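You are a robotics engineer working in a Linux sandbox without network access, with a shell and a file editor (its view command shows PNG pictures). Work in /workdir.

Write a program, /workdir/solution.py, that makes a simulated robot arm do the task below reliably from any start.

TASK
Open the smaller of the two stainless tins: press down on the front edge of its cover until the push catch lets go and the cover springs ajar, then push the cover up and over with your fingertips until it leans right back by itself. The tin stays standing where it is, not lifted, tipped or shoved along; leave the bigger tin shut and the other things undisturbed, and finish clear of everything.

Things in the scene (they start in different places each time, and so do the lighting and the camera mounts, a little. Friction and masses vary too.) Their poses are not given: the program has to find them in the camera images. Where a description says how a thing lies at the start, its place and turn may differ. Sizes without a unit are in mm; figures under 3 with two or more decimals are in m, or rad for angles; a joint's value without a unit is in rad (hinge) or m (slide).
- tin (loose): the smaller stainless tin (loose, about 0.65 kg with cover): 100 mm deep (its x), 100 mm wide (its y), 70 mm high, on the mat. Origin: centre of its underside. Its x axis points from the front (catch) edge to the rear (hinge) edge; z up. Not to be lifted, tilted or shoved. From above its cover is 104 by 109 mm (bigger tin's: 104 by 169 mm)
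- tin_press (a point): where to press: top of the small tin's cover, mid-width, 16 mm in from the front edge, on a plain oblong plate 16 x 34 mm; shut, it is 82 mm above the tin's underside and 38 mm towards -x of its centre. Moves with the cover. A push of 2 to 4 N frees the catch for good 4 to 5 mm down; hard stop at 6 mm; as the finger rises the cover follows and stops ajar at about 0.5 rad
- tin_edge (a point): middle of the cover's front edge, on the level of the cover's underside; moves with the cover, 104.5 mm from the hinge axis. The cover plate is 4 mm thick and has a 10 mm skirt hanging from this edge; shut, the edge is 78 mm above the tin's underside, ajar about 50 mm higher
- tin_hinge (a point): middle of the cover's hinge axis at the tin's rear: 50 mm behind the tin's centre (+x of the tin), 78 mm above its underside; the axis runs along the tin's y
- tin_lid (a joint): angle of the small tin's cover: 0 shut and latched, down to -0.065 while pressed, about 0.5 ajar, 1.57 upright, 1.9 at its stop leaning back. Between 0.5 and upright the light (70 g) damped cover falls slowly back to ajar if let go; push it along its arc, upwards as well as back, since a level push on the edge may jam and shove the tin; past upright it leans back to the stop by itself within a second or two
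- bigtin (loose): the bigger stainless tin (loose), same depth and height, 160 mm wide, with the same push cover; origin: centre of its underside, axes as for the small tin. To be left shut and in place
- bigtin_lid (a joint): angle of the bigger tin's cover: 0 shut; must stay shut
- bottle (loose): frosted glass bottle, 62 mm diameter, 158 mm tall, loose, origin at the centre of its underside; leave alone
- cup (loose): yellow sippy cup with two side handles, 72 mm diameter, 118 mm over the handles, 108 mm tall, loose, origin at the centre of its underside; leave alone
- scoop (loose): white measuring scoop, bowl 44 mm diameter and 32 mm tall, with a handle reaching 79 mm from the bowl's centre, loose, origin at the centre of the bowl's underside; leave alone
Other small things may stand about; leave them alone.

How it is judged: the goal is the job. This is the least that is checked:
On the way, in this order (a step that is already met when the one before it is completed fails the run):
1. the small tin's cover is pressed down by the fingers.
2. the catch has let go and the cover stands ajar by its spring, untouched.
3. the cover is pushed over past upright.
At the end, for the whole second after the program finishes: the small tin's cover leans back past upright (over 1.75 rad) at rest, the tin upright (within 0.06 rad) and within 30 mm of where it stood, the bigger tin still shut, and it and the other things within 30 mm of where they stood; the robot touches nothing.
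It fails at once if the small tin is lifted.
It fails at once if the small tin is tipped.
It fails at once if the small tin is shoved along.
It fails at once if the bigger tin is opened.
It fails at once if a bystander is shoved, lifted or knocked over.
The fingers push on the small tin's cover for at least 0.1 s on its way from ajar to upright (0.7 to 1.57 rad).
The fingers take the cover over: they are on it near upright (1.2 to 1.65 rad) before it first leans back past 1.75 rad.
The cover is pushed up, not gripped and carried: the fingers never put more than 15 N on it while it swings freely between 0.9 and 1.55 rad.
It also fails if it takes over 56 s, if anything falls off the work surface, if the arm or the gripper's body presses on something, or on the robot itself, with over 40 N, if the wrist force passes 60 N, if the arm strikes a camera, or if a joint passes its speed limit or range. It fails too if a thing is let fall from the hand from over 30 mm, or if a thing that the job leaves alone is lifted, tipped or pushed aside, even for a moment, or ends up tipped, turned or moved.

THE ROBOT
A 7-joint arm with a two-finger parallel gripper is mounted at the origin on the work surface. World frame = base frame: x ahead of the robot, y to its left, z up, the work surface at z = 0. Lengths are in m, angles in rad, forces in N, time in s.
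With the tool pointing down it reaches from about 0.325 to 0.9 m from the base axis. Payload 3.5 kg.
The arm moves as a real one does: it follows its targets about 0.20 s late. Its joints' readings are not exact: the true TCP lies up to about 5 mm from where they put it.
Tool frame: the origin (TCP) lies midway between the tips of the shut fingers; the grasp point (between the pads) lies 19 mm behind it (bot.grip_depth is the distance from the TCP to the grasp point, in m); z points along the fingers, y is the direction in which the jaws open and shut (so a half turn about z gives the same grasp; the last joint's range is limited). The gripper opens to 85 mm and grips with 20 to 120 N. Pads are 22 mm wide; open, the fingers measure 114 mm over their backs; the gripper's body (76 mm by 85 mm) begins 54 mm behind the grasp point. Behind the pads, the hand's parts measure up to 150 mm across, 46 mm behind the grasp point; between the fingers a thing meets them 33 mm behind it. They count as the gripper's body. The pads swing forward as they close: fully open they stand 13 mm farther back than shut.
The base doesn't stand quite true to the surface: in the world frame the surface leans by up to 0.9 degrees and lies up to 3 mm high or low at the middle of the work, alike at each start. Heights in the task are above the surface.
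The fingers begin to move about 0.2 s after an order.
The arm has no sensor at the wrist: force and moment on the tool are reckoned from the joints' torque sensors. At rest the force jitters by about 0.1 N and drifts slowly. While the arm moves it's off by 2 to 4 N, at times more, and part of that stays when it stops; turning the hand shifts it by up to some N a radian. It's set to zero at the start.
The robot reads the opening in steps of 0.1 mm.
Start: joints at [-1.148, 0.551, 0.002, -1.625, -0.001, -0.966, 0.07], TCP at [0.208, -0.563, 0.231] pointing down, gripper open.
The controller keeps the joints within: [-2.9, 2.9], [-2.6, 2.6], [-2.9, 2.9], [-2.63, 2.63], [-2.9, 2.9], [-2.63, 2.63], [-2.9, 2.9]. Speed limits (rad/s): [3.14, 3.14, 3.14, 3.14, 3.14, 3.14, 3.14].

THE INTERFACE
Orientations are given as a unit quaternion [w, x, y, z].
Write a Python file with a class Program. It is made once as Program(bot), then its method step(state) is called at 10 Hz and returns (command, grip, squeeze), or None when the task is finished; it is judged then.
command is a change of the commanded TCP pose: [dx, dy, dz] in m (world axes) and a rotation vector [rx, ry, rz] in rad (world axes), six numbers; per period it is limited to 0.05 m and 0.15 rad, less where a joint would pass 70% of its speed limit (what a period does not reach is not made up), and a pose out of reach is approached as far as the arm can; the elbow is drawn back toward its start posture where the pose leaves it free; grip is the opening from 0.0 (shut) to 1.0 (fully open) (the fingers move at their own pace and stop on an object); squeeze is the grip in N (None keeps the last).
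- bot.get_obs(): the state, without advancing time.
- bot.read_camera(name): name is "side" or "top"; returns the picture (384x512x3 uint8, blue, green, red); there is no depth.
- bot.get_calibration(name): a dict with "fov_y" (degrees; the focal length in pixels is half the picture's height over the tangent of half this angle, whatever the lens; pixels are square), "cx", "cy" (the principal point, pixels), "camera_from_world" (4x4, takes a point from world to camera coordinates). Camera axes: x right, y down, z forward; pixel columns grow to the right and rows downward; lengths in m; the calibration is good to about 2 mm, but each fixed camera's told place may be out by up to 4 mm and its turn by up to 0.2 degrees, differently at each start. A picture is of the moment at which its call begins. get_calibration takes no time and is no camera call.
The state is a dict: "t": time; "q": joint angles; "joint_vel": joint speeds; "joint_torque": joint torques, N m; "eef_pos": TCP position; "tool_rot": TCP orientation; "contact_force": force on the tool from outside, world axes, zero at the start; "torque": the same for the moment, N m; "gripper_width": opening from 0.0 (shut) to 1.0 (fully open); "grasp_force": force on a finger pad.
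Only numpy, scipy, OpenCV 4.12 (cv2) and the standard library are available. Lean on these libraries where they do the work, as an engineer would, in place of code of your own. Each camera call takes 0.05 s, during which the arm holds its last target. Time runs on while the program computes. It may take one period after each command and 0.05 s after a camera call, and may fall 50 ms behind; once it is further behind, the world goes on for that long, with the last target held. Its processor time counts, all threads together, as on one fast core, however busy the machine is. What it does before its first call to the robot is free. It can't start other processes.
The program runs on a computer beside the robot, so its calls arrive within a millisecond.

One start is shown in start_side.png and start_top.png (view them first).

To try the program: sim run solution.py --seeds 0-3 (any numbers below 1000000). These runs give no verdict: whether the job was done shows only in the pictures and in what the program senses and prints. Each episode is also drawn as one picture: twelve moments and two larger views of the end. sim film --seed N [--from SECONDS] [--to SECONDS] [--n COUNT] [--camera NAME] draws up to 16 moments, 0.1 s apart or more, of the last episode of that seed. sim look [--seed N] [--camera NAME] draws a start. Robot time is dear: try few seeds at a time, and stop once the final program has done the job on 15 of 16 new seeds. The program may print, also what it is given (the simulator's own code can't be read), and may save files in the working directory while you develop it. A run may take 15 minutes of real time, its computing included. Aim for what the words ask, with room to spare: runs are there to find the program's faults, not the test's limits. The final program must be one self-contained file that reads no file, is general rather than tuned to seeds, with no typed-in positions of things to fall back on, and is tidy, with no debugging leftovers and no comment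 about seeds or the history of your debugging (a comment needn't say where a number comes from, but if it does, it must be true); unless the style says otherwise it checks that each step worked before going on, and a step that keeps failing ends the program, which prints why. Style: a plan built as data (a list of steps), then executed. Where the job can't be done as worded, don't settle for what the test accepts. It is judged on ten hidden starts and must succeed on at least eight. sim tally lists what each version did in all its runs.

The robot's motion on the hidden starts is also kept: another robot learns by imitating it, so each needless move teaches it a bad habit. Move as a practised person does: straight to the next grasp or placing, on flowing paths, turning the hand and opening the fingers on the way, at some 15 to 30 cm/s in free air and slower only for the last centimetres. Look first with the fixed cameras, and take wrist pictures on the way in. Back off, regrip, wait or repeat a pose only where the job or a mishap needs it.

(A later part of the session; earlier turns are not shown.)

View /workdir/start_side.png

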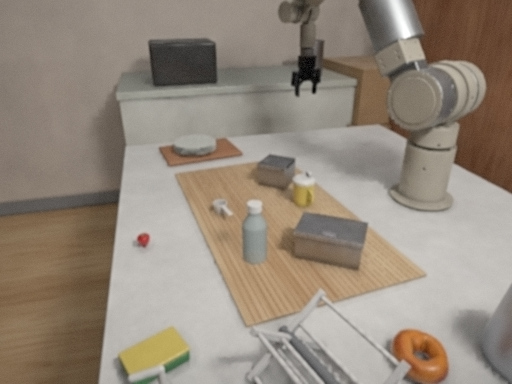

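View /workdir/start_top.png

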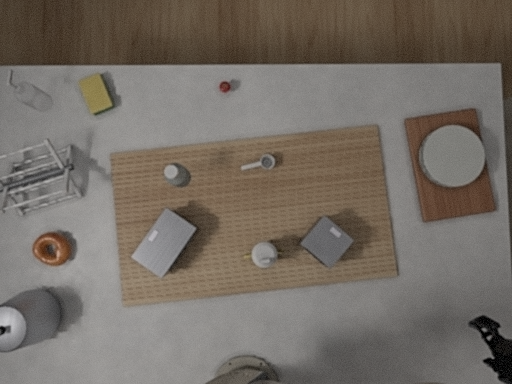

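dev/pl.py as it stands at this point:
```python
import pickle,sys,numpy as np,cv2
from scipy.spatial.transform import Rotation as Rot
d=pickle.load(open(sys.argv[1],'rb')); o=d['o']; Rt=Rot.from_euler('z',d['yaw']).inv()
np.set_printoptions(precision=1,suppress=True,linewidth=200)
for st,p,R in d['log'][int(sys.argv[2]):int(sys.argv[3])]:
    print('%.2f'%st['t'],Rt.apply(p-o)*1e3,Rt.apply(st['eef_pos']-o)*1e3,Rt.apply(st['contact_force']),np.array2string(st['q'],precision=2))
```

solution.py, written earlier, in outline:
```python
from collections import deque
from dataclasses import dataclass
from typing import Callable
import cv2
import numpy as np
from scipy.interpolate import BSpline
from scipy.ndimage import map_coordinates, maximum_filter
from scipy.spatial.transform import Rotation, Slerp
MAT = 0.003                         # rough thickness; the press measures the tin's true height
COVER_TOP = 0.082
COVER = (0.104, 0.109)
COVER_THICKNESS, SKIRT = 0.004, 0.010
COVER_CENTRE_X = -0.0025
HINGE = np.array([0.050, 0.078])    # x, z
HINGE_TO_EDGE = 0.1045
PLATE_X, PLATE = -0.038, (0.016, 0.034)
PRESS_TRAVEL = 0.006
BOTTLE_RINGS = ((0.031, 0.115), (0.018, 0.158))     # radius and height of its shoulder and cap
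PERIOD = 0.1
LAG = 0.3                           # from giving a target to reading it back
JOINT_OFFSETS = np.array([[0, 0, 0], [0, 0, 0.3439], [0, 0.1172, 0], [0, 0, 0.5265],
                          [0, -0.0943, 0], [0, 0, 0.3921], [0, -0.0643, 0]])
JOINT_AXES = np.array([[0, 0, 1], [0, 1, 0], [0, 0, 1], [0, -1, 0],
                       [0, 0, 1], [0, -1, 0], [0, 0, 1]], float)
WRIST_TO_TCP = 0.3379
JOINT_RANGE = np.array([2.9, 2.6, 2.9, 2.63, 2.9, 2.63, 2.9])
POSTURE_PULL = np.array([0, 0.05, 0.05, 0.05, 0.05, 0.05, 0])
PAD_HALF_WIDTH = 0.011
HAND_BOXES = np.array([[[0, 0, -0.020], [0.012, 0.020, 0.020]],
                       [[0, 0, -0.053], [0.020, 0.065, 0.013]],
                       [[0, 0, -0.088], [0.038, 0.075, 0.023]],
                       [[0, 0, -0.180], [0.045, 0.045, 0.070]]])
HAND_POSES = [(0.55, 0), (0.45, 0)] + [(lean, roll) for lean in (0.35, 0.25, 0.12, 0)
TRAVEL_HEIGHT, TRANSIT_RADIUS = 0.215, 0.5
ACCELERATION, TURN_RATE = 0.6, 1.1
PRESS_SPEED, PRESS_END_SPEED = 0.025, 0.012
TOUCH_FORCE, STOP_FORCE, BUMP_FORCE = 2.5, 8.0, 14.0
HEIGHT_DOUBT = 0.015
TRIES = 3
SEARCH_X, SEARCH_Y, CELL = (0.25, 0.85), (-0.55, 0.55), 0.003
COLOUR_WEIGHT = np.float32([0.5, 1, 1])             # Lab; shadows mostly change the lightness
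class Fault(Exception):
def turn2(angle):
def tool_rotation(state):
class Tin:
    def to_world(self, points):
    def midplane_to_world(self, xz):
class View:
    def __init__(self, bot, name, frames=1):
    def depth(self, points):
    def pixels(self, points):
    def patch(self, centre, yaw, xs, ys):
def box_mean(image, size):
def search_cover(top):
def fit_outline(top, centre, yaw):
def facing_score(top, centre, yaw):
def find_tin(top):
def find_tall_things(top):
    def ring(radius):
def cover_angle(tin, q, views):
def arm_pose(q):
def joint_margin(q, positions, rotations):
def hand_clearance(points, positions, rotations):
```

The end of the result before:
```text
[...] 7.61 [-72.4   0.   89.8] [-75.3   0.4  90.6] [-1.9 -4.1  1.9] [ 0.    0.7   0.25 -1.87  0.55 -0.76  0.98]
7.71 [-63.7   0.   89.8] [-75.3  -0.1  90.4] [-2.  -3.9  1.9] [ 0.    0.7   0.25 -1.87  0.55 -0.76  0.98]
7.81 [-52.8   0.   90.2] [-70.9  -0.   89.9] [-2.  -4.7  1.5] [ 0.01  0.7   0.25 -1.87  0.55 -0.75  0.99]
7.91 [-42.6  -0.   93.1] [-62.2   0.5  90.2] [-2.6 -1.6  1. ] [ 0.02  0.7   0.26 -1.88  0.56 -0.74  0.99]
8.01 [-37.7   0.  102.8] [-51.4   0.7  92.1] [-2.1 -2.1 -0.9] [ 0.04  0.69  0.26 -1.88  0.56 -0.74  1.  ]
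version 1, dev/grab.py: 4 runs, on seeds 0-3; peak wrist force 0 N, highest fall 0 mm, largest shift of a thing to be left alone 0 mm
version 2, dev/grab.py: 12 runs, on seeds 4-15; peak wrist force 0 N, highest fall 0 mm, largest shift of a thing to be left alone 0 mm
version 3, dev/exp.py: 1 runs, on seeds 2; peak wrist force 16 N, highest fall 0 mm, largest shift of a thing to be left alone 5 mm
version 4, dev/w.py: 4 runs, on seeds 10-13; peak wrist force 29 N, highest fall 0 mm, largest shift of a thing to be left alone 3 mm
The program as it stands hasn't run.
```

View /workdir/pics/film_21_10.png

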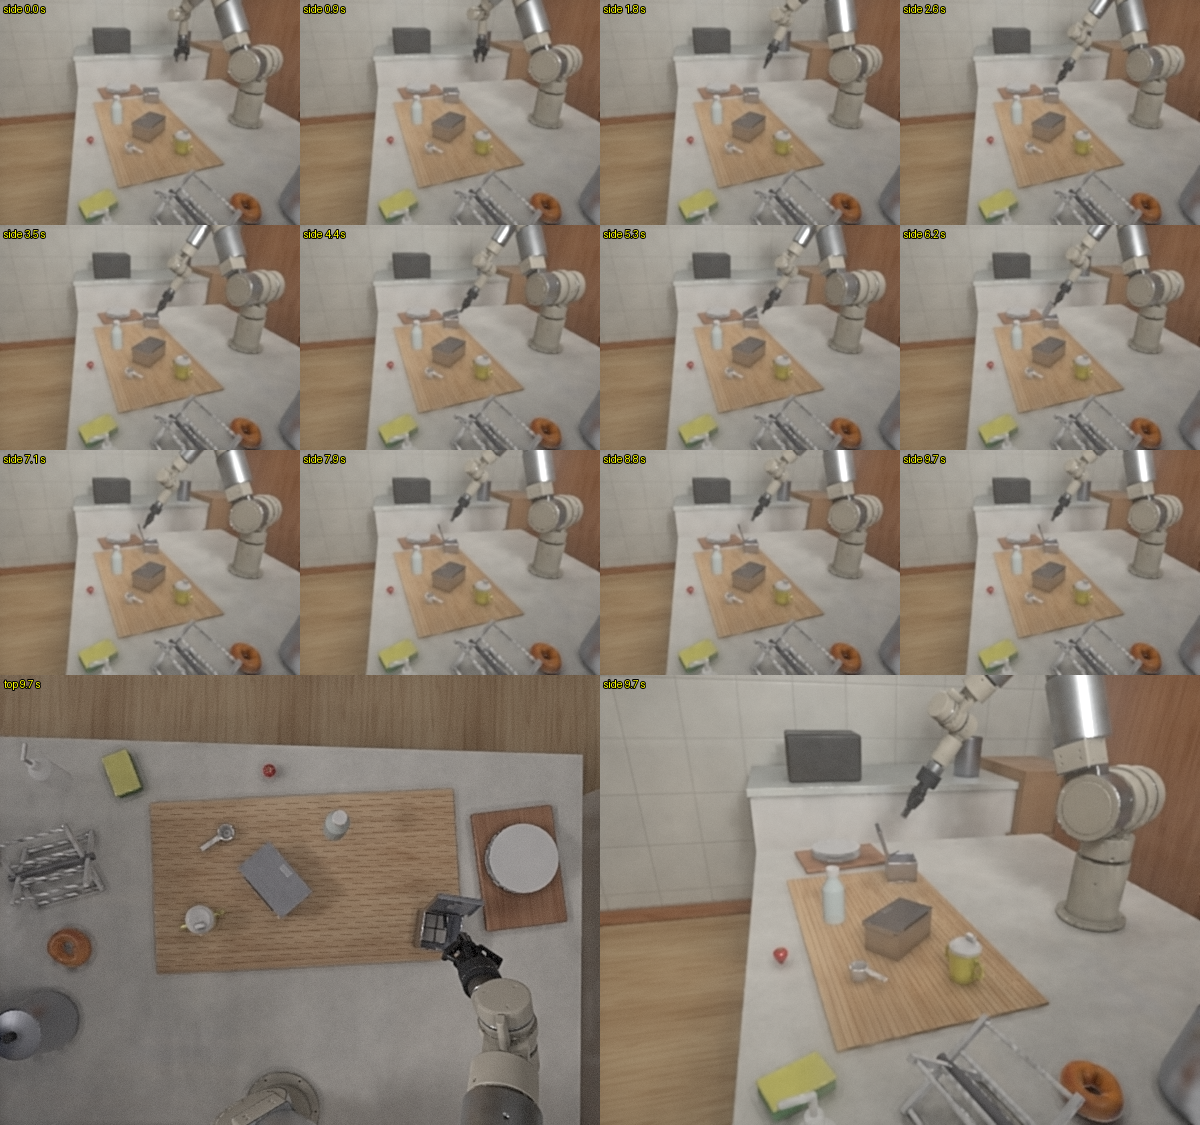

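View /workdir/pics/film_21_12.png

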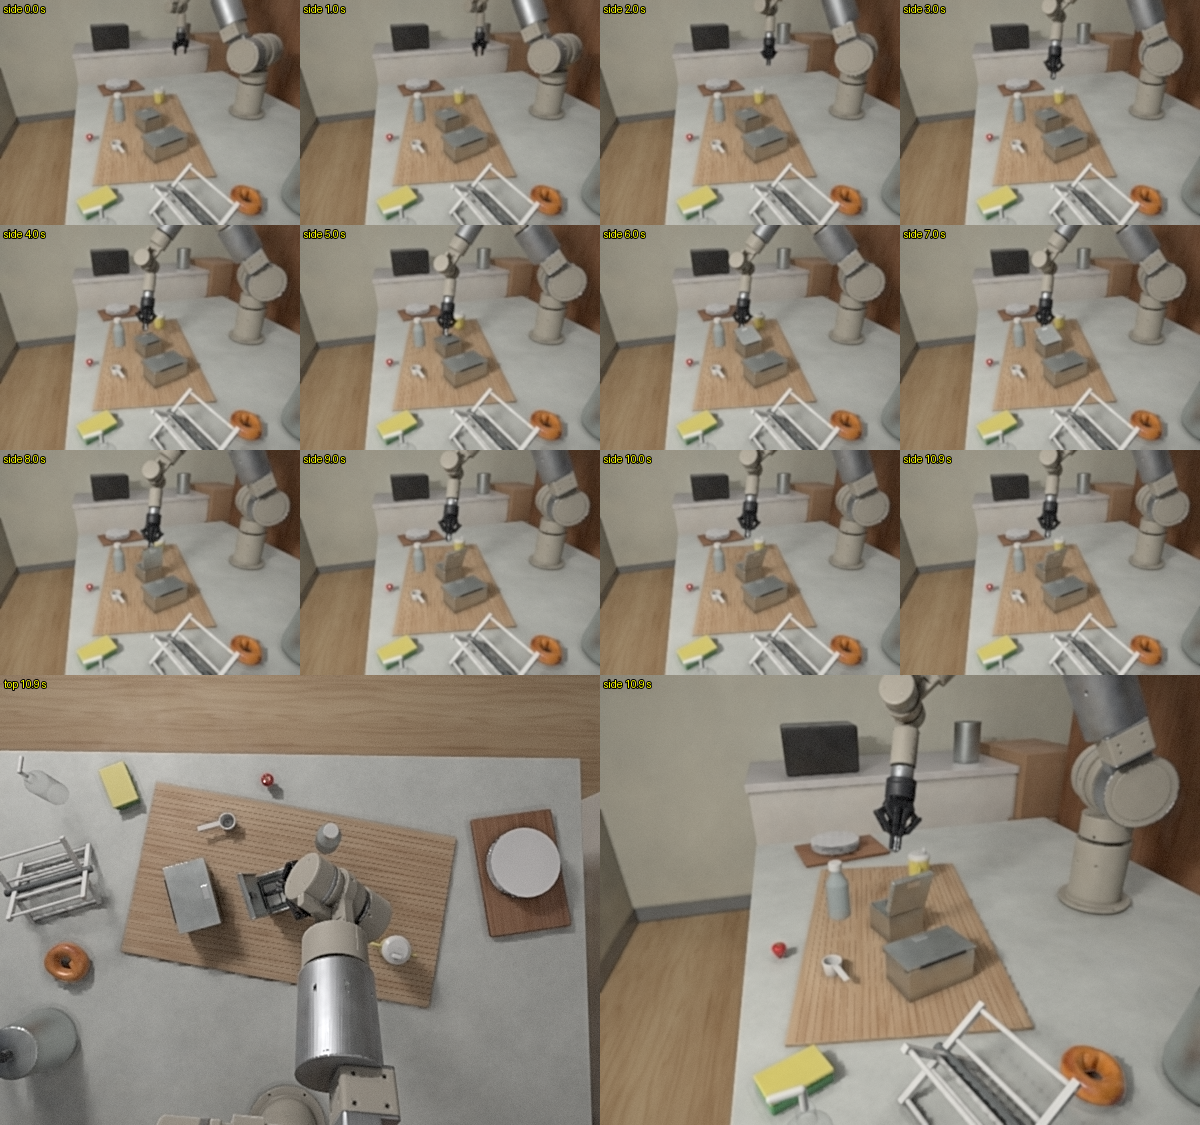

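```bash
cd /workdir; cat > dev/df.py <<'E'
import pickle,sys,numpy as np,cv2,glob
rows=[];full=[]
for f in sys.argv[1:]:
    d=pickle.load(open(f,'rb')); cal=d['cal']; o=d['o']; T=[];F=[]
    for k in('top','side'):
        S=[s[3].astype(np.float32) for s in d['shots'] if s[0]==k]; n=4 if k=='top' else 2
        ref=np.mean(S[:n],0)
        ff=192/np.tan(np.radians(cal[k]['fov_y'])/2); P=cal[k]['camera_from_world']@np.r_[o+[0,0,.09],1]; u,v=P[:2]/P[2]*ff+[cal[k]['cx'],cal[k]['cy']]
        cr=lambda im:cv2.resize(cv2.getRectSubPix(im.clip(0,255).astype(np.uint8),(76,76),(u,v)),None,fx=3,fy=3,interpolation=2)
        T+=[cr(S[n]),cr(128+3*(S[n]-ref)),cr(S[-1]),cr(128+3*(S[-1]-ref))]
        F.append((128+3*(S[-1]-ref)).clip(0,255).astype(np.uint8))
    r=np.hstack(T); cv2.putText(r,f[5:],(3,15),0,.5,(0,255,0)); rows.append(r); full.append(np.vstack(F))
cv2.imwrite('dev/p.png',np.vstack(rows)); cv2.imwrite('dev/t.png',np.hstack(full[:4]))
E
python3 dev/df.py data/r_*.pk
```

View /workdir/dev/p.png

View /workdir/dev/t.png

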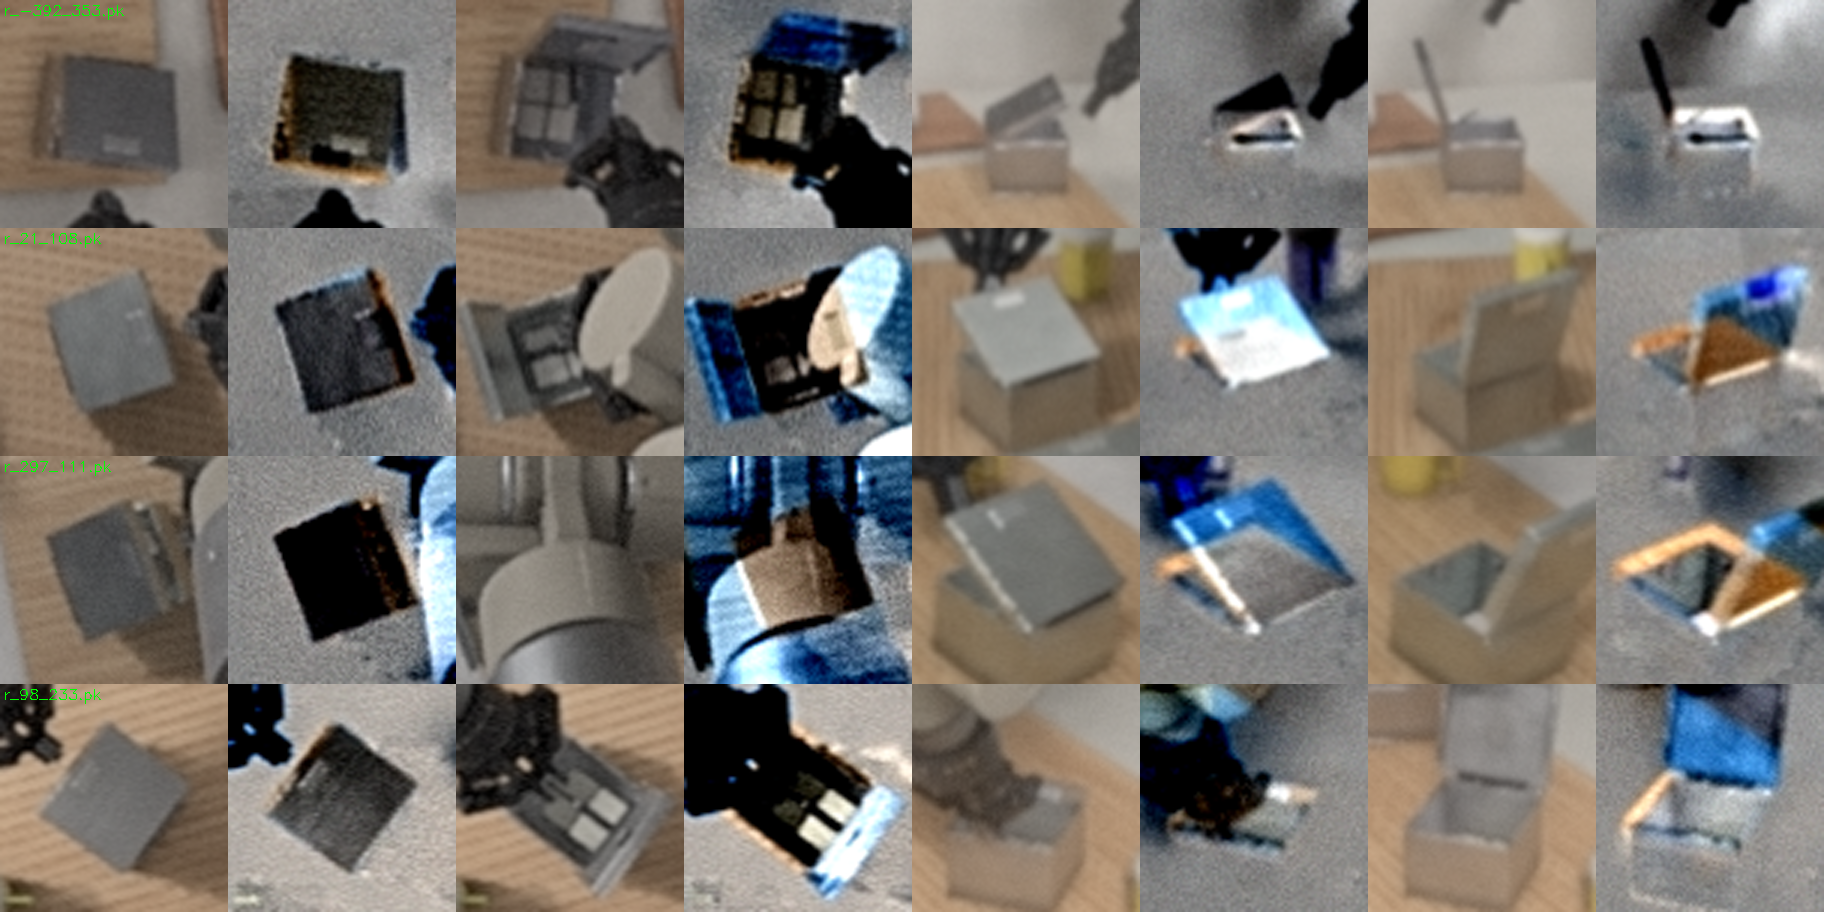

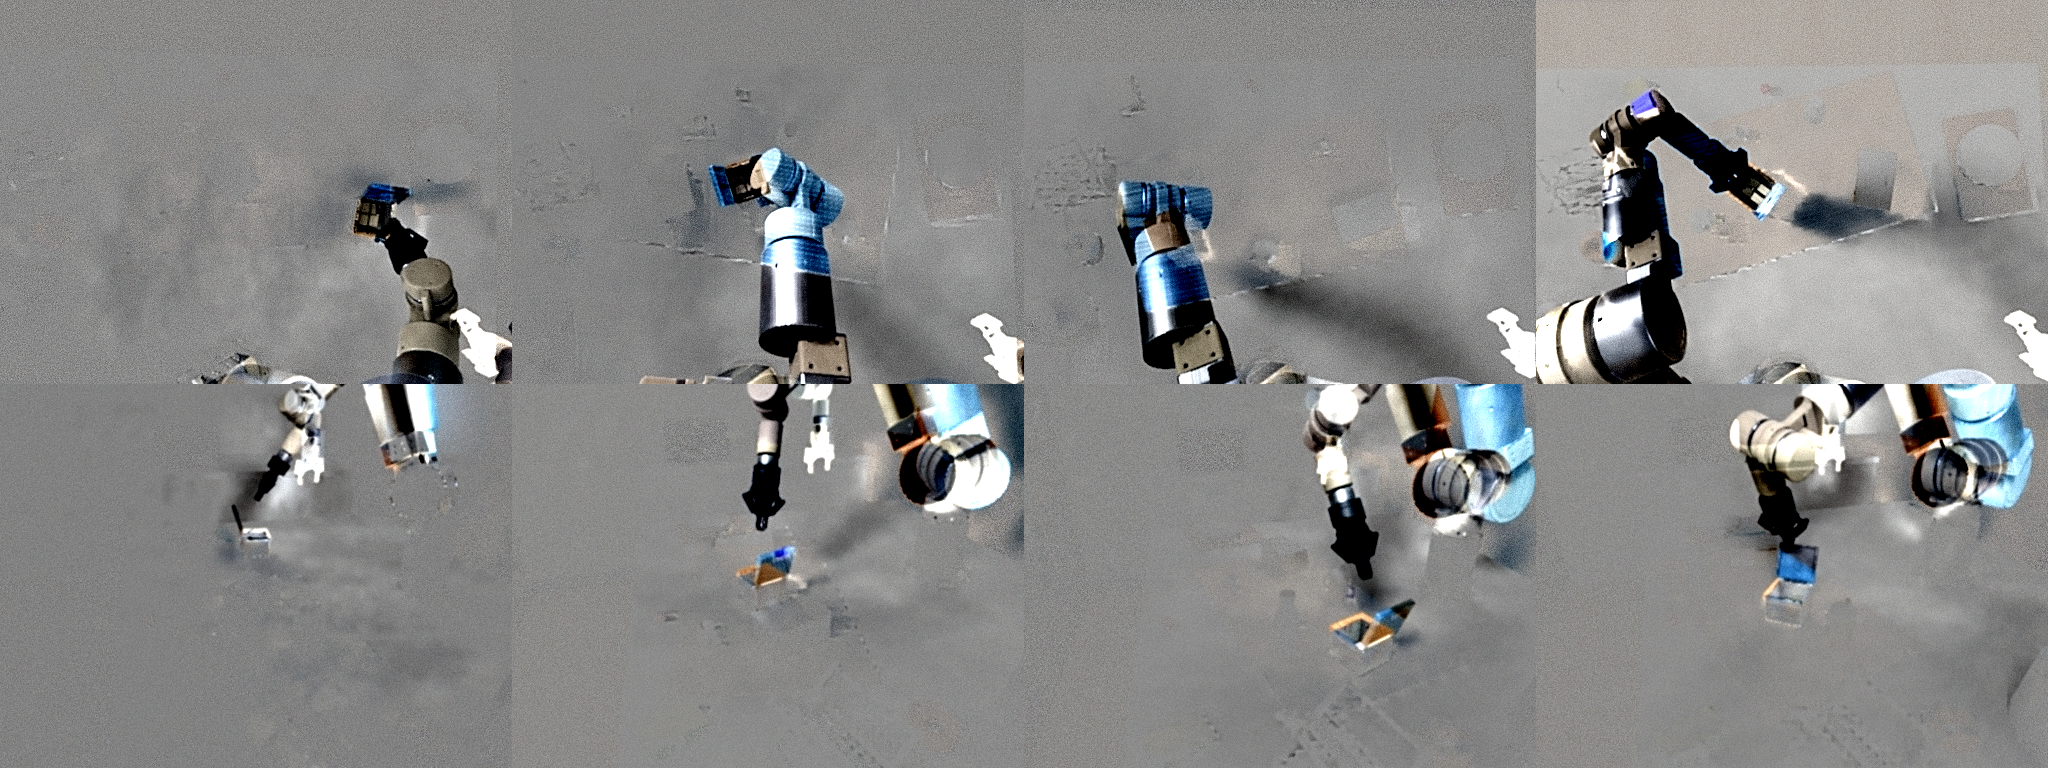

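```bash
cd /workdir; python3 dev/pl.py data/r_98_233.pk 52 100; sim film --seed 11 --from 7.0 --to 9.3 --n 12 --camera top
cat > dev/ov.py <<'E'
import pickle,sys,numpy as np,cv2
sys.path.insert(0,'.'); from solution import *
rows=[]
for f in sys.argv[1:]:
    d=pickle.load(open(f,'rb')); cal=d['cal']; tin=Tin(d['o'],Rotation.from_euler('z',d['yaw'])); T=[]
    for k in('top','side'):
        S=[s for s in d['shots'] if s[0]==k]; n=4 if k=='top' else 2
        ff=192/np.tan(np.radians(cal[k]['fov_y'])/2)
        def pr(p): P=p@cal[k]['camera_from_world'][:3,:3].T+cal[k]['camera_from_world'][:3,3]; return P[...,:2]/P[...,2:]*ff+[cal[k]['cx'],cal[k]['cy']]
        c=np.rint(pr(tin.to_world([-.02,0,.11]))).astype(int)
        for s,a in((S[0],0),(S[n],.5),(S[-1],1.9)):
            im=cv2.resize(s[3][c[1]-38:c[1]+38,c[0]-38:c[0]+38],None,fx=4,fy=4,interpolation=2); im=cv2.convertScaleAbs(im,alpha=1.4)
            px=lambda p:np.rint((pr(p)-c+38.5)*4-.5).astype(np.int32)
            u=np.array([-np.cos(a),0,np.sin(a)]);nn=np.array([np.sin(a),0,np.cos(a)])
            pts=[np.array([.05,y,.078])+r*u+.004*nn for r,y in((0,.0545),(.1045,.0545),(.1045,-.0545),(0,-.0545))]
            for p in px(tin.to_world(pts)): cv2.circle(im,tuple(map(int,p)),2,(0,0,255),-1)
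            _,_,tcp,fr=arm_pose(s[2])
            for p in px(np.array([tcp+fr@[x,y,0] for x in(-.011,.011) for y in(-.007,.007)])): cv2.circle(im,tuple(map(int,p)),1,(0,255,0),-1)
            T.append(im)
    rows.append(np.hstack(T))
cv2.imwrite('dev/p.png',np.vstack(rows))
E
python3 dev/ov.py data/r_*.pk
```

View /workdir/dev/p.png

```text
5.70 [-30.7   0.   77.2] [-30.1   0.7  81.6] [-4.6 -4.6 24. ] [ 0.46  1.07 -0.11 -1.22 -0.18 -1.36  2.69]
5.80 [-31.5   0.   85.4] [-30.2   0.7  81.6] [-4.2 -4.2 23.5] [ 0.46  1.06 -0.11 -1.22 -0.19 -1.36  2.69]
5.90 [-35.9   0.   95.9] [-30.3   0.5  82.6] [0.2 1.  4.8] [ 0.46  1.06 -0.11 -1.22 -0.19 -1.36  2.69]
6.00 [-46.2   0.  100.3] [-31.4  -0.2  87.9] [-0.4 -0.4  1.3] [ 0.46  1.06 -0.1  -1.21 -0.19 -1.38  2.69]
6.10 [-57.7   0.   99.8] [-39.1   0.9  96.6] [ 1.6 -1.8  1.3] [ 0.46  1.05 -0.1  -1.19 -0.19 -1.4   2.69]
6.20 [-67.2   0.   98. ] [-49.    1.5 100.9] [-0.1 -2.2  2.2] [ 0.46  1.06 -0.09 -1.16 -0.19 -1.42  2.7 ]
6.30 [-73.3   0.   94.7] [-58.7   1.3 100.5] [ 0.4 -1.6  2.4] [ 0.46  1.07 -0.08 -1.13 -0.2  -1.45  2.7 ]
6.40 [-75.2   0.   91.1] [-66.2   1.   98.1] [-0.3  0.1  2.5] [ 0.46  1.08 -0.07 -1.1  -0.2  -1.46  2.71]
6.50 [-75.4   0.   89.7] [-70.8   0.5  94.8] [-1.3 -1.2  1.8] [ 0.46  1.09 -0.06 -1.09 -0.21 -1.47  2.71]
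6.60 [-75.4   0.   89.7] [-72.8   0.3  92.6] [-1.2 -1.5  2.4] [ 0.46  1.1  -0.06 -1.08 -0.21 -1.47  2.72]
6.70 [-75.4   0.   89.7] [-73.9   0.3  92.2] [-1.  -2.1  1.4] [ 0.46  1.1  -0.06 -1.08 -0.21 -1.48  2.72]
6.80 [-75.4   0.   89.7] [-74.7   0.3  92.3] [-0.6 -2.1  0.7] [ 0.46  1.1  -0.06 -1.08 -0.21 -1.48  2.72]
6.90 [-75.4   0.   89.7] [-75.    0.1  92.2] [-1.2 -1.9  0.3] [ 0.46  1.1  -0.05 -1.08 -0.21 -1.48  2.72]
7.10 [-72.4   0.   89.8] [-75.1   0.2  92. ] [-1.6 -2.3  0.5] [ 0.46  1.1  -0.05 -1.08 -0.21 -1.48  2.72]
7.20 [-63.7  -0.   89.8] [-73.9   0.1  91.3] [-2.3 -2.8  1.1] [ 0.46  1.1  -0.05 -1.08 -0.21 -1.47  2.72]
7.30 [-52.8   0.   90.2] [-69.   -0.4  90.5] [-3.3 -2.   1.5] [ 0.46  1.09 -0.06 -1.1  -0.21 -1.46  2.72]
7.40 [-42.6  -0.   93.1] [-60.4   0.3  91.6] [-3.2 -0.4  1.7] [ 0.46  1.08 -0.06 -1.13 -0.21 -1.44  2.71]
7.50 [-37.7   0.  102.8] [-50.5   0.6  94. ] [-2.   0.3  0.6] [ 0.45  1.07 -0.07 -1.16 -0.21 -1.42  2.71]
7.60 [-33.   -0.  112.7] [-43.5   0.5  99.4] [-2.   1.  -0.7] [ 0.45  1.05 -0.08 -1.18 -0.2  -1.41  2.7 ]
7.70 [-27.4  -0.  122. ] [-38.    0.6 107.8] [-3.2 -0.8  0.2] [ 0.45  1.03 -0.08 -1.2  -0.2  -1.41  2.7 ]
7.80 [-21.    0.  130.8] [-32.3   0.7 116.6] [-1.2  1.5 -2.2] [ 0.45  1.02 -0.09 -1.21 -0.2  -1.41  2.69]
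7.90 [-13.7   0.  139. ] [-26.3   0.8 125.4] [-3.1 -1.  -0.9] [ 0.45  1.   -0.09 -1.23 -0.2  -1.41  2.69]
8.00 [ -5.7  -0.  146.3] [-19.5   0.6 133.9] [-0.9 -0.9 -0.3] [ 0.45  0.98 -0.1  -1.25 -0.2  -1.41  2.68]
8.10 [  3.3   0.  152.5] [-12.2   0.6 141.6] [-3.7  0.6  1.1] [ 0.45  0.96 -0.1  -1.27 -0.2  -1.41  2.68]
8.20 [ 13.2  -0.  156.9] [ -4.2   0.4 148.2] [-3.   0.6 -0.5] [ 0.44  0.95 -0.11 -1.29 -0.2  -1.4   2.67]
8.30 [ 23.6  -0.  160.1] [  4.7   0.2 153.5] [-1.4  1.3  0.8] [ 0.44  0.93 -0.11 -1.31 -0.2  -1.39  2.66]
8.40 [ 34.3   0.  162.1] [ 14.4   0.1 157.5] [-1.8 -0.8  0.2] [ 0.44  0.91 -0.12 -1.34 -0.2  -1.38  2.66]
8.50 [ 44.5  -0.  163.1] [ 24.7   0.2 160.5] [-3.1 -0.2 -0.7] [ 0.44  0.9  -0.12 -1.36 -0.21 -1.37  2.65]
8.60 [ 51.8   0.  163.2] [ 34.8   0.3 162.5] [-2.6 -1.2 -0. ] [ 0.43  0.89 -0.13 -1.39 -0.21 -1.35  2.65]
8.70 [ 56.2   0.  163.2] [ 43.7   0.3 163.5] [-2.4 -1.8  0.1] [ 0.43  0.88 -0.13 -1.42 -0.21 -1.34  2.64]
8.80 [ 57.7   0.  163.2] [ 50.2   0.2 163.8] [-2.2 -1.9  0.4] [ 0.43  0.87 -0.14 -1.43 -0.21 -1.33  2.64]
8.90 [ 55.3  -0.  163.3] [ 54.1   0.1 163.8] [-1.9 -1.   0.7] [ 0.43  0.86 -0.14 -1.44 -0.21 -1.32  2.64]
9.00 [ 48.1  -0.  164.6] [ 55.3   0.5 164.1] [-1.1 -0.9  1.1] [ 0.42  0.86 -0.14 -1.45 -0.21 -1.32  2.64]
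9.10 [ 37.1   0.  169.5] [ 52.7   0.5 164.8] [ 1.2 -0.7  0.5] [ 0.42  0.86 -0.13 -1.44 -0.22 -1.32  2.64]
9.20 [ 25.1  -0.  179.2] [ 44.9   0.4 167.4] [ 1.  -0.1  0.9] [ 0.42  0.87 -0.13 -1.42 -0.22 -1.34  2.64]
9.30 [ 16.3  -0.  189.3] [ 35.3   0.6 172.8] [-0.7  0.3  0.6] [ 0.43  0.87 -0.12 -1.39 -0.22 -1.37  2.65]
9.40 [  9.9   0.  198.2] [ 25.2   0.4 180.7] [-1.3 -2.3  1.1] [ 0.43  0.87 -0.11 -1.36 -0.22 -1.4   2.65]
9.50 [  5.4  -0.  205.5] [ 17.5   0.3 188.7] [ 0.6 -1.4 -1. ] [ 0.43  0.87 -0.1  -1.33 -0.22 -1.43  2.65]
9.60 [  2.3  -0.  210.7] [ 11.6   0.1 196.9] [-1.2 -1.2  0.4] [ 0.43  0.87 -0.09 -1.31 -0.22 -1.45  2.66]
9.70 [  0.6   0.  213.9] [  6.9   0.  204. ] [-2.  -1.7  1.8] [ 0.43  0.86 -0.09 -1.3  -0.22 -1.48  2.66]
9.80 [  0.   0. 215.] [  3.8  -0.1 209.2] [-2.3 -2.1  2.5] [ 0.43  0.86 -0.08 -1.28 -0.23 -1.49  2.66]
9.90 [  0.   0. 215.] [  1.7  -0.4 212.2] [-0.2 -3.3  2.5] [ 0.43  0.86 -0.08 -1.28 -0.23 -1.5   2.66]
10.00 [  0.   0. 215.] [  0.7  -0.8 213.6] [-0.  -3.8  1.6] [ 0.43  0.86 -0.08 -1.27 -0.23 -1.5   2.66]
10.10 [  0.   0. 215.] [  0.5  -0.8 214.1] [-0.5 -4.1  2. ] [ 0.43  0.86 -0.08 -1.27 -0.23 -1.51  2.66]
10.20 [  0.   0. 215.] [  0.5  -0.6 214.3] [-0.3 -3.1  2.8] [ 0.43  0.86 -0.07 -1.27 -0.23 -1.51  2.66]
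picture: /workdir/pics/part_0_11.png
```

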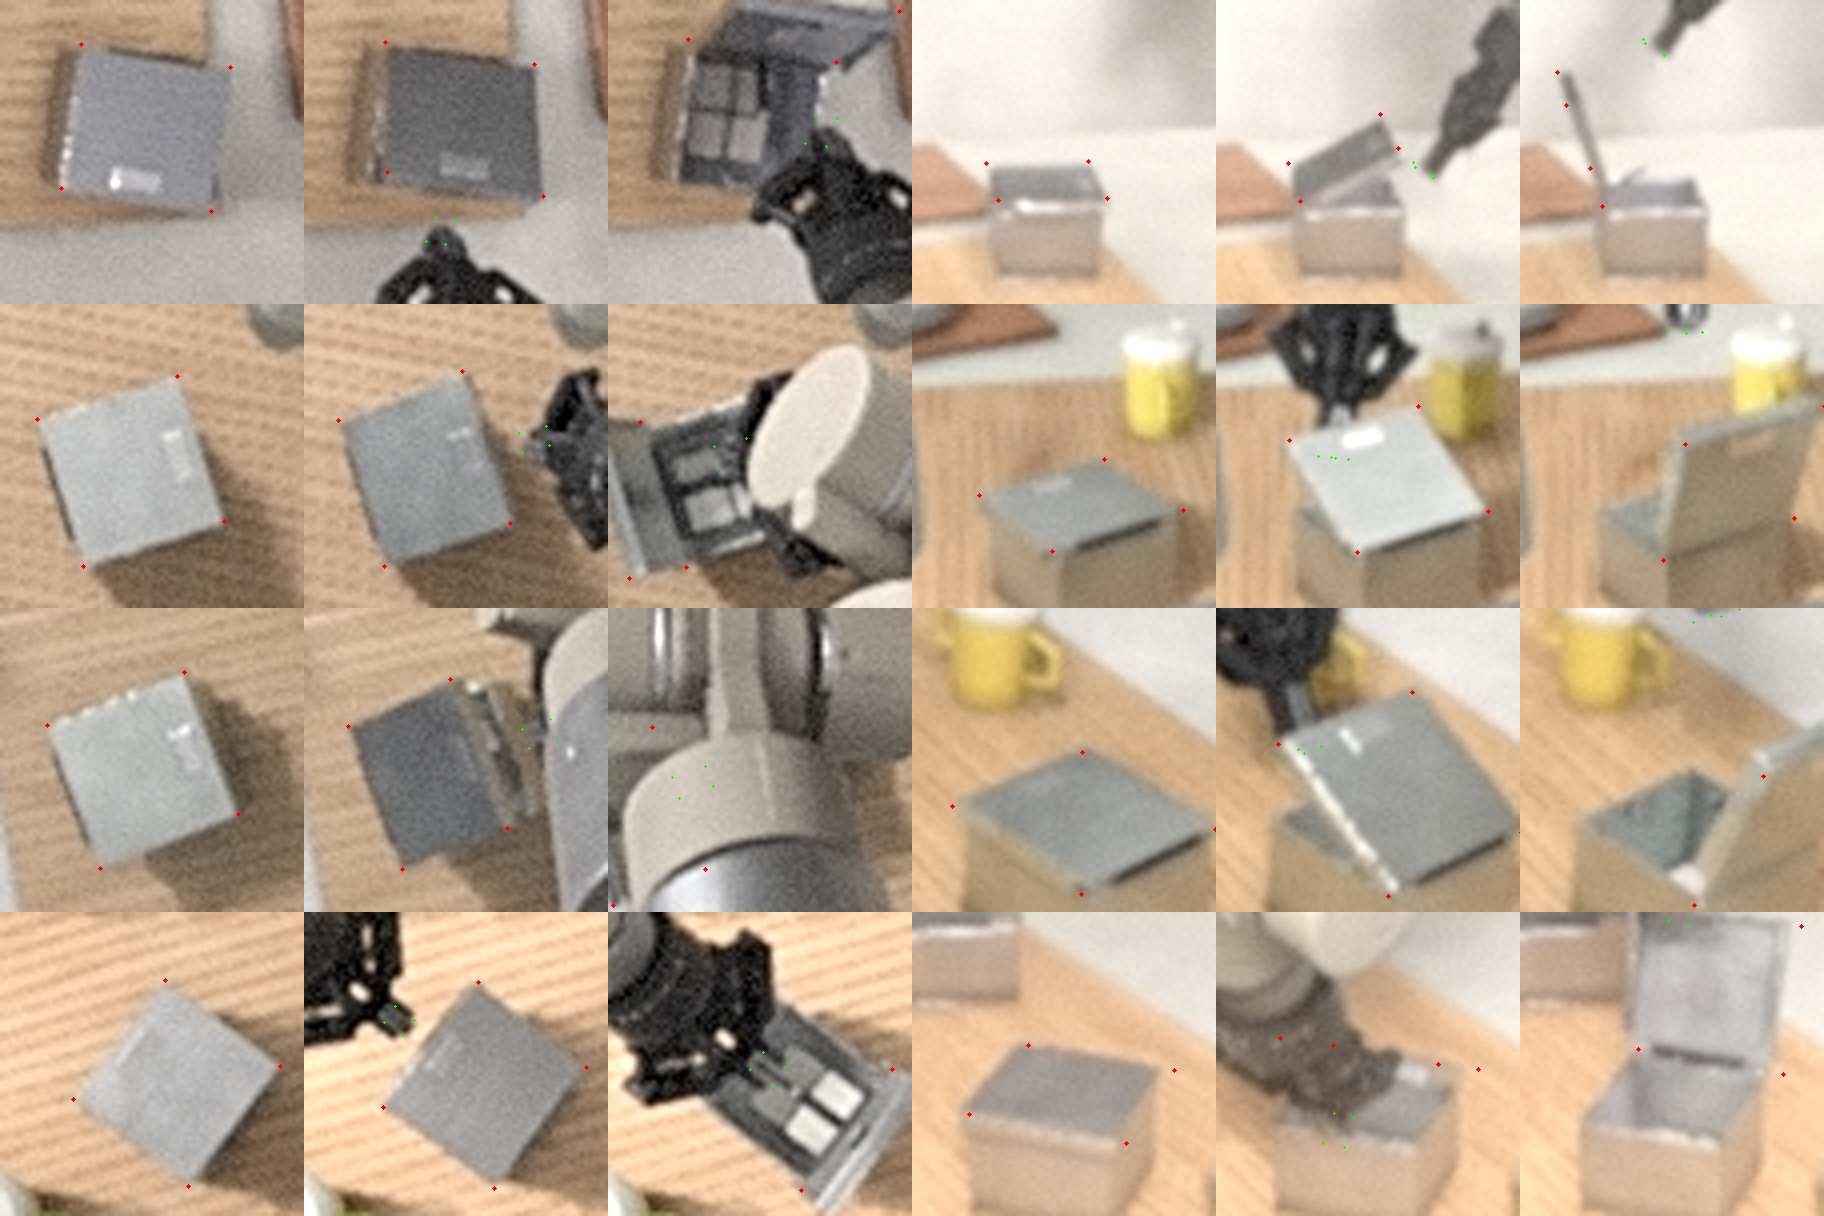

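```bash
cd /workdir; cat > dev/qs.py <<'E'
import numpy as np, itertools
from math import sin,cos,atan2,hypot,copysign
from scipy.interpolate import BSpline
from multiprocessing import Pool
def spl(P,n=250):
    P=np.array(P);k=3; t=np.r_[[0]*k,np.linspace(0,1,len(P)-k+1),[1]*k]; return BSpline(t,P,k)(np.linspace(0,1,n))
def path(t,s0,s1,s2,p0,pm,aend=1.75):
    m=np.array([np.cos(t),np.sin(t)]);d=np.array([np.sin(t),-np.cos(t)])
    W=np.array([-66,84])-11*m*[1,-1]
    pe=aend-.095
    over=max(0,s2*sin(t+aend-np.pi/2)-10)/90; pe-=over
    ph=np.linspace(p0,pe,11); s=np.interp(ph,[p0,pm,pe],[s0,s1,s2])
    A=np.c_[50-105*np.cos(ph),78+105*np.sin(ph)]-11*m+s[:,None]*d
    A[:,1]=np.maximum(A[:,1],W[1])
    return spl([W,*A]),m,d
def run(P,m,d,dx,dz,mu):
    ph=.405;sh=0;S=[];fm=0;P=P+[dx,dz];late=0
    mx,mz=m;ux,uz=d
    for i in range(1,len(P)):
        cx,cz=P[i]+11*m; vx,vz=P[i]-P[i-1]; rx,rz=cx-(50+sh-105*cos(ph)),cz-78-105*sin(ph)
        pen=rx*mx+rz*mz; s=rx*ux+rz*uz
        ac=atan2(cz-78,50+sh-cx)-.095
        tx,tz=sin(ph),cos(ph); dp=pen/(tx*mx+tz*mz)
        if ac>ph+max(dp,0)/105 and hypot(cz-78,50+sh-cx)<104: ph=ac; S.append(s); continue
        if pen>0:
            if s<0: return 99,-1,-1,ph,0,0
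            k=copysign(mu,(vx-dp*tx)*ux+(vz-dp*tz)*uz); fx,fz=mx+k*ux,mz+k*uz
            tau=.025*min(dp/hypot(vx,vz),2)*100/105+min(.036*cos(ph),.1*(ph-.405))
            lev=.105*(fx*tx+fz*tz)
            if lev<=0 or tau/lev*(abs(fx)+.3*fz)>1.8:
                x=np.linalg.solve([[tx,1],[tz,0]],[vx,vz]) if ph<1.3 else (dp,hypot(vx-dp*tx,vz-dp*tz)); sh+=abs(x[1]); late+=abs(x[1])*(ph>1); ph+=x[0]/105
            else: ph+=dp/105
            S.append(s)
    return sh,min(S),max(S),ph+.095,late,0
def ev(a,show=False):
    P,m,d=path(*a); c=0
    for mu in (1.,1.5):
      R=np.array([run(P,m,d,dx,0,mu) for dx in(-9,-4,0,4,9)])
      c+=R[:,0]@[1,2,3,2,1]+3*np.maximum(9-R[:,1],0).sum()+2*np.maximum(R[:,2]-35,0).sum()
      if show: print(' ',a,mu,'shift',R[:,0].round(1),'late',R[:,4].round(1),'smin',R[:,1].round(),'smax',R[:,2].round(),R[[0,4],3].round(2))
    return c
if __name__=='__main__':
  for t in (.55,.35):
    ev((t,28,16,16,.27,1.1),True)
    C=list(itertools.product([t],(22,25,28,31),(10,13,16),(16,22,28),(.2,.27,.34),(.7,.9,1.1)))
    r=Pool(4).map(ev,C)
    for i in np.argsort(r)[:4]: print(round(r[i],1),C[i])
    ev(C[np.argmin(r)],True)
E
time python3 dev/qs.py
```

```text
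  (0.55, 28, 16, 16, 0.27, 1.1) 1.0 shift [0. 0. 0. 0. 0.] late [0. 0. 0. 0. 0.] smin [12. 15. 16. 16. 15.] smax [17. 21. 25. 29. 34.] [1.66 1.84]
  (0.55, 28, 16, 16, 0.27, 1.1) 1.5 shift [0.  0.1 0.6 3.  7.2] late [0. 0. 0. 0. 0.] smin [12. 15. 16. 16. 16.] smax [17. 21. 25. 27. 27.] [1.66 1.77]
2.8 (0.55, 22, 13, 28, 0.2, 1.1)
2.9 (0.55, 22, 13, 22, 0.2, 1.1)
3.1 (0.55, 22, 13, 16, 0.2, 1.1)
3.4 (0.55, 22, 16, 28, 0.2, 0.9)
  (0.55, 22, 13, 28, 0.2, 1.1) 1.0 shift [0. 0. 0. 0. 0.] late [0. 0. 0. 0. 0.] smin [ 9. 12. 15. 17. 19.] smax [26. 25. 25. 24. 30.] [1.62 1.84]
  (0.55, 22, 13, 28, 0.2, 1.1) 1.5 shift [0.1 0.  0.  0.1 2.5] late [0. 0. 0. 0. 0.] smin [ 9. 12. 15. 16. 18.] smax [26. 25. 25. 24. 27.] [1.62 1.81]
  (0.35, 28, 16, 16, 0.27, 1.1) 1.0 shift [0.1 0.1 0.4 2.3 6.5] late [0. 0. 0. 0. 0.] smin [12. 15. 16. 17. 16.] smax [17. 20. 25. 27. 29.] [1.66 1.78]
  (0.35, 28, 16, 16, 0.27, 1.1) 1.5 shift [0.1 0.1 0.4 2.3 6.5] late [0. 0. 0. 0. 0.] smin [12. 15. 16. 17. 16.] smax [17. 20. 25. 27. 29.] [1.66 1.78]
9.3 (0.35, 25, 13, 28, 0.2, 1.1)
9.6 (0.35, 25, 13, 22, 0.2, 1.1)
9.7 (0.35, 25, 13, 16, 0.2, 1.1)
10.1 (0.35, 25, 16, 16, 0.2, 0.9)
  (0.35, 25, 13, 28, 0.2, 1.1) 1.0 shift [0.2 0.  0.  0.3 3.9] late [0. 0. 0. 0. 0.] smin [ 9. 12. 15. 16. 17.] smax [28. 28. 27. 27. 29.] [1.63 1.81]
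  (0.35, 25, 13, 28, 0.2, 1.1) 1.5 shift [0.2 0.  0.  0.3 3.9] late [0. 0. 0. 0. 0.] smin [ 9. 12. 15. 16. 17.] smax [28. 28. 27. 27. 29.] [1.63 1.81]

real	0m2.754s
user	0m9.661s
sys	0m0.116s
```

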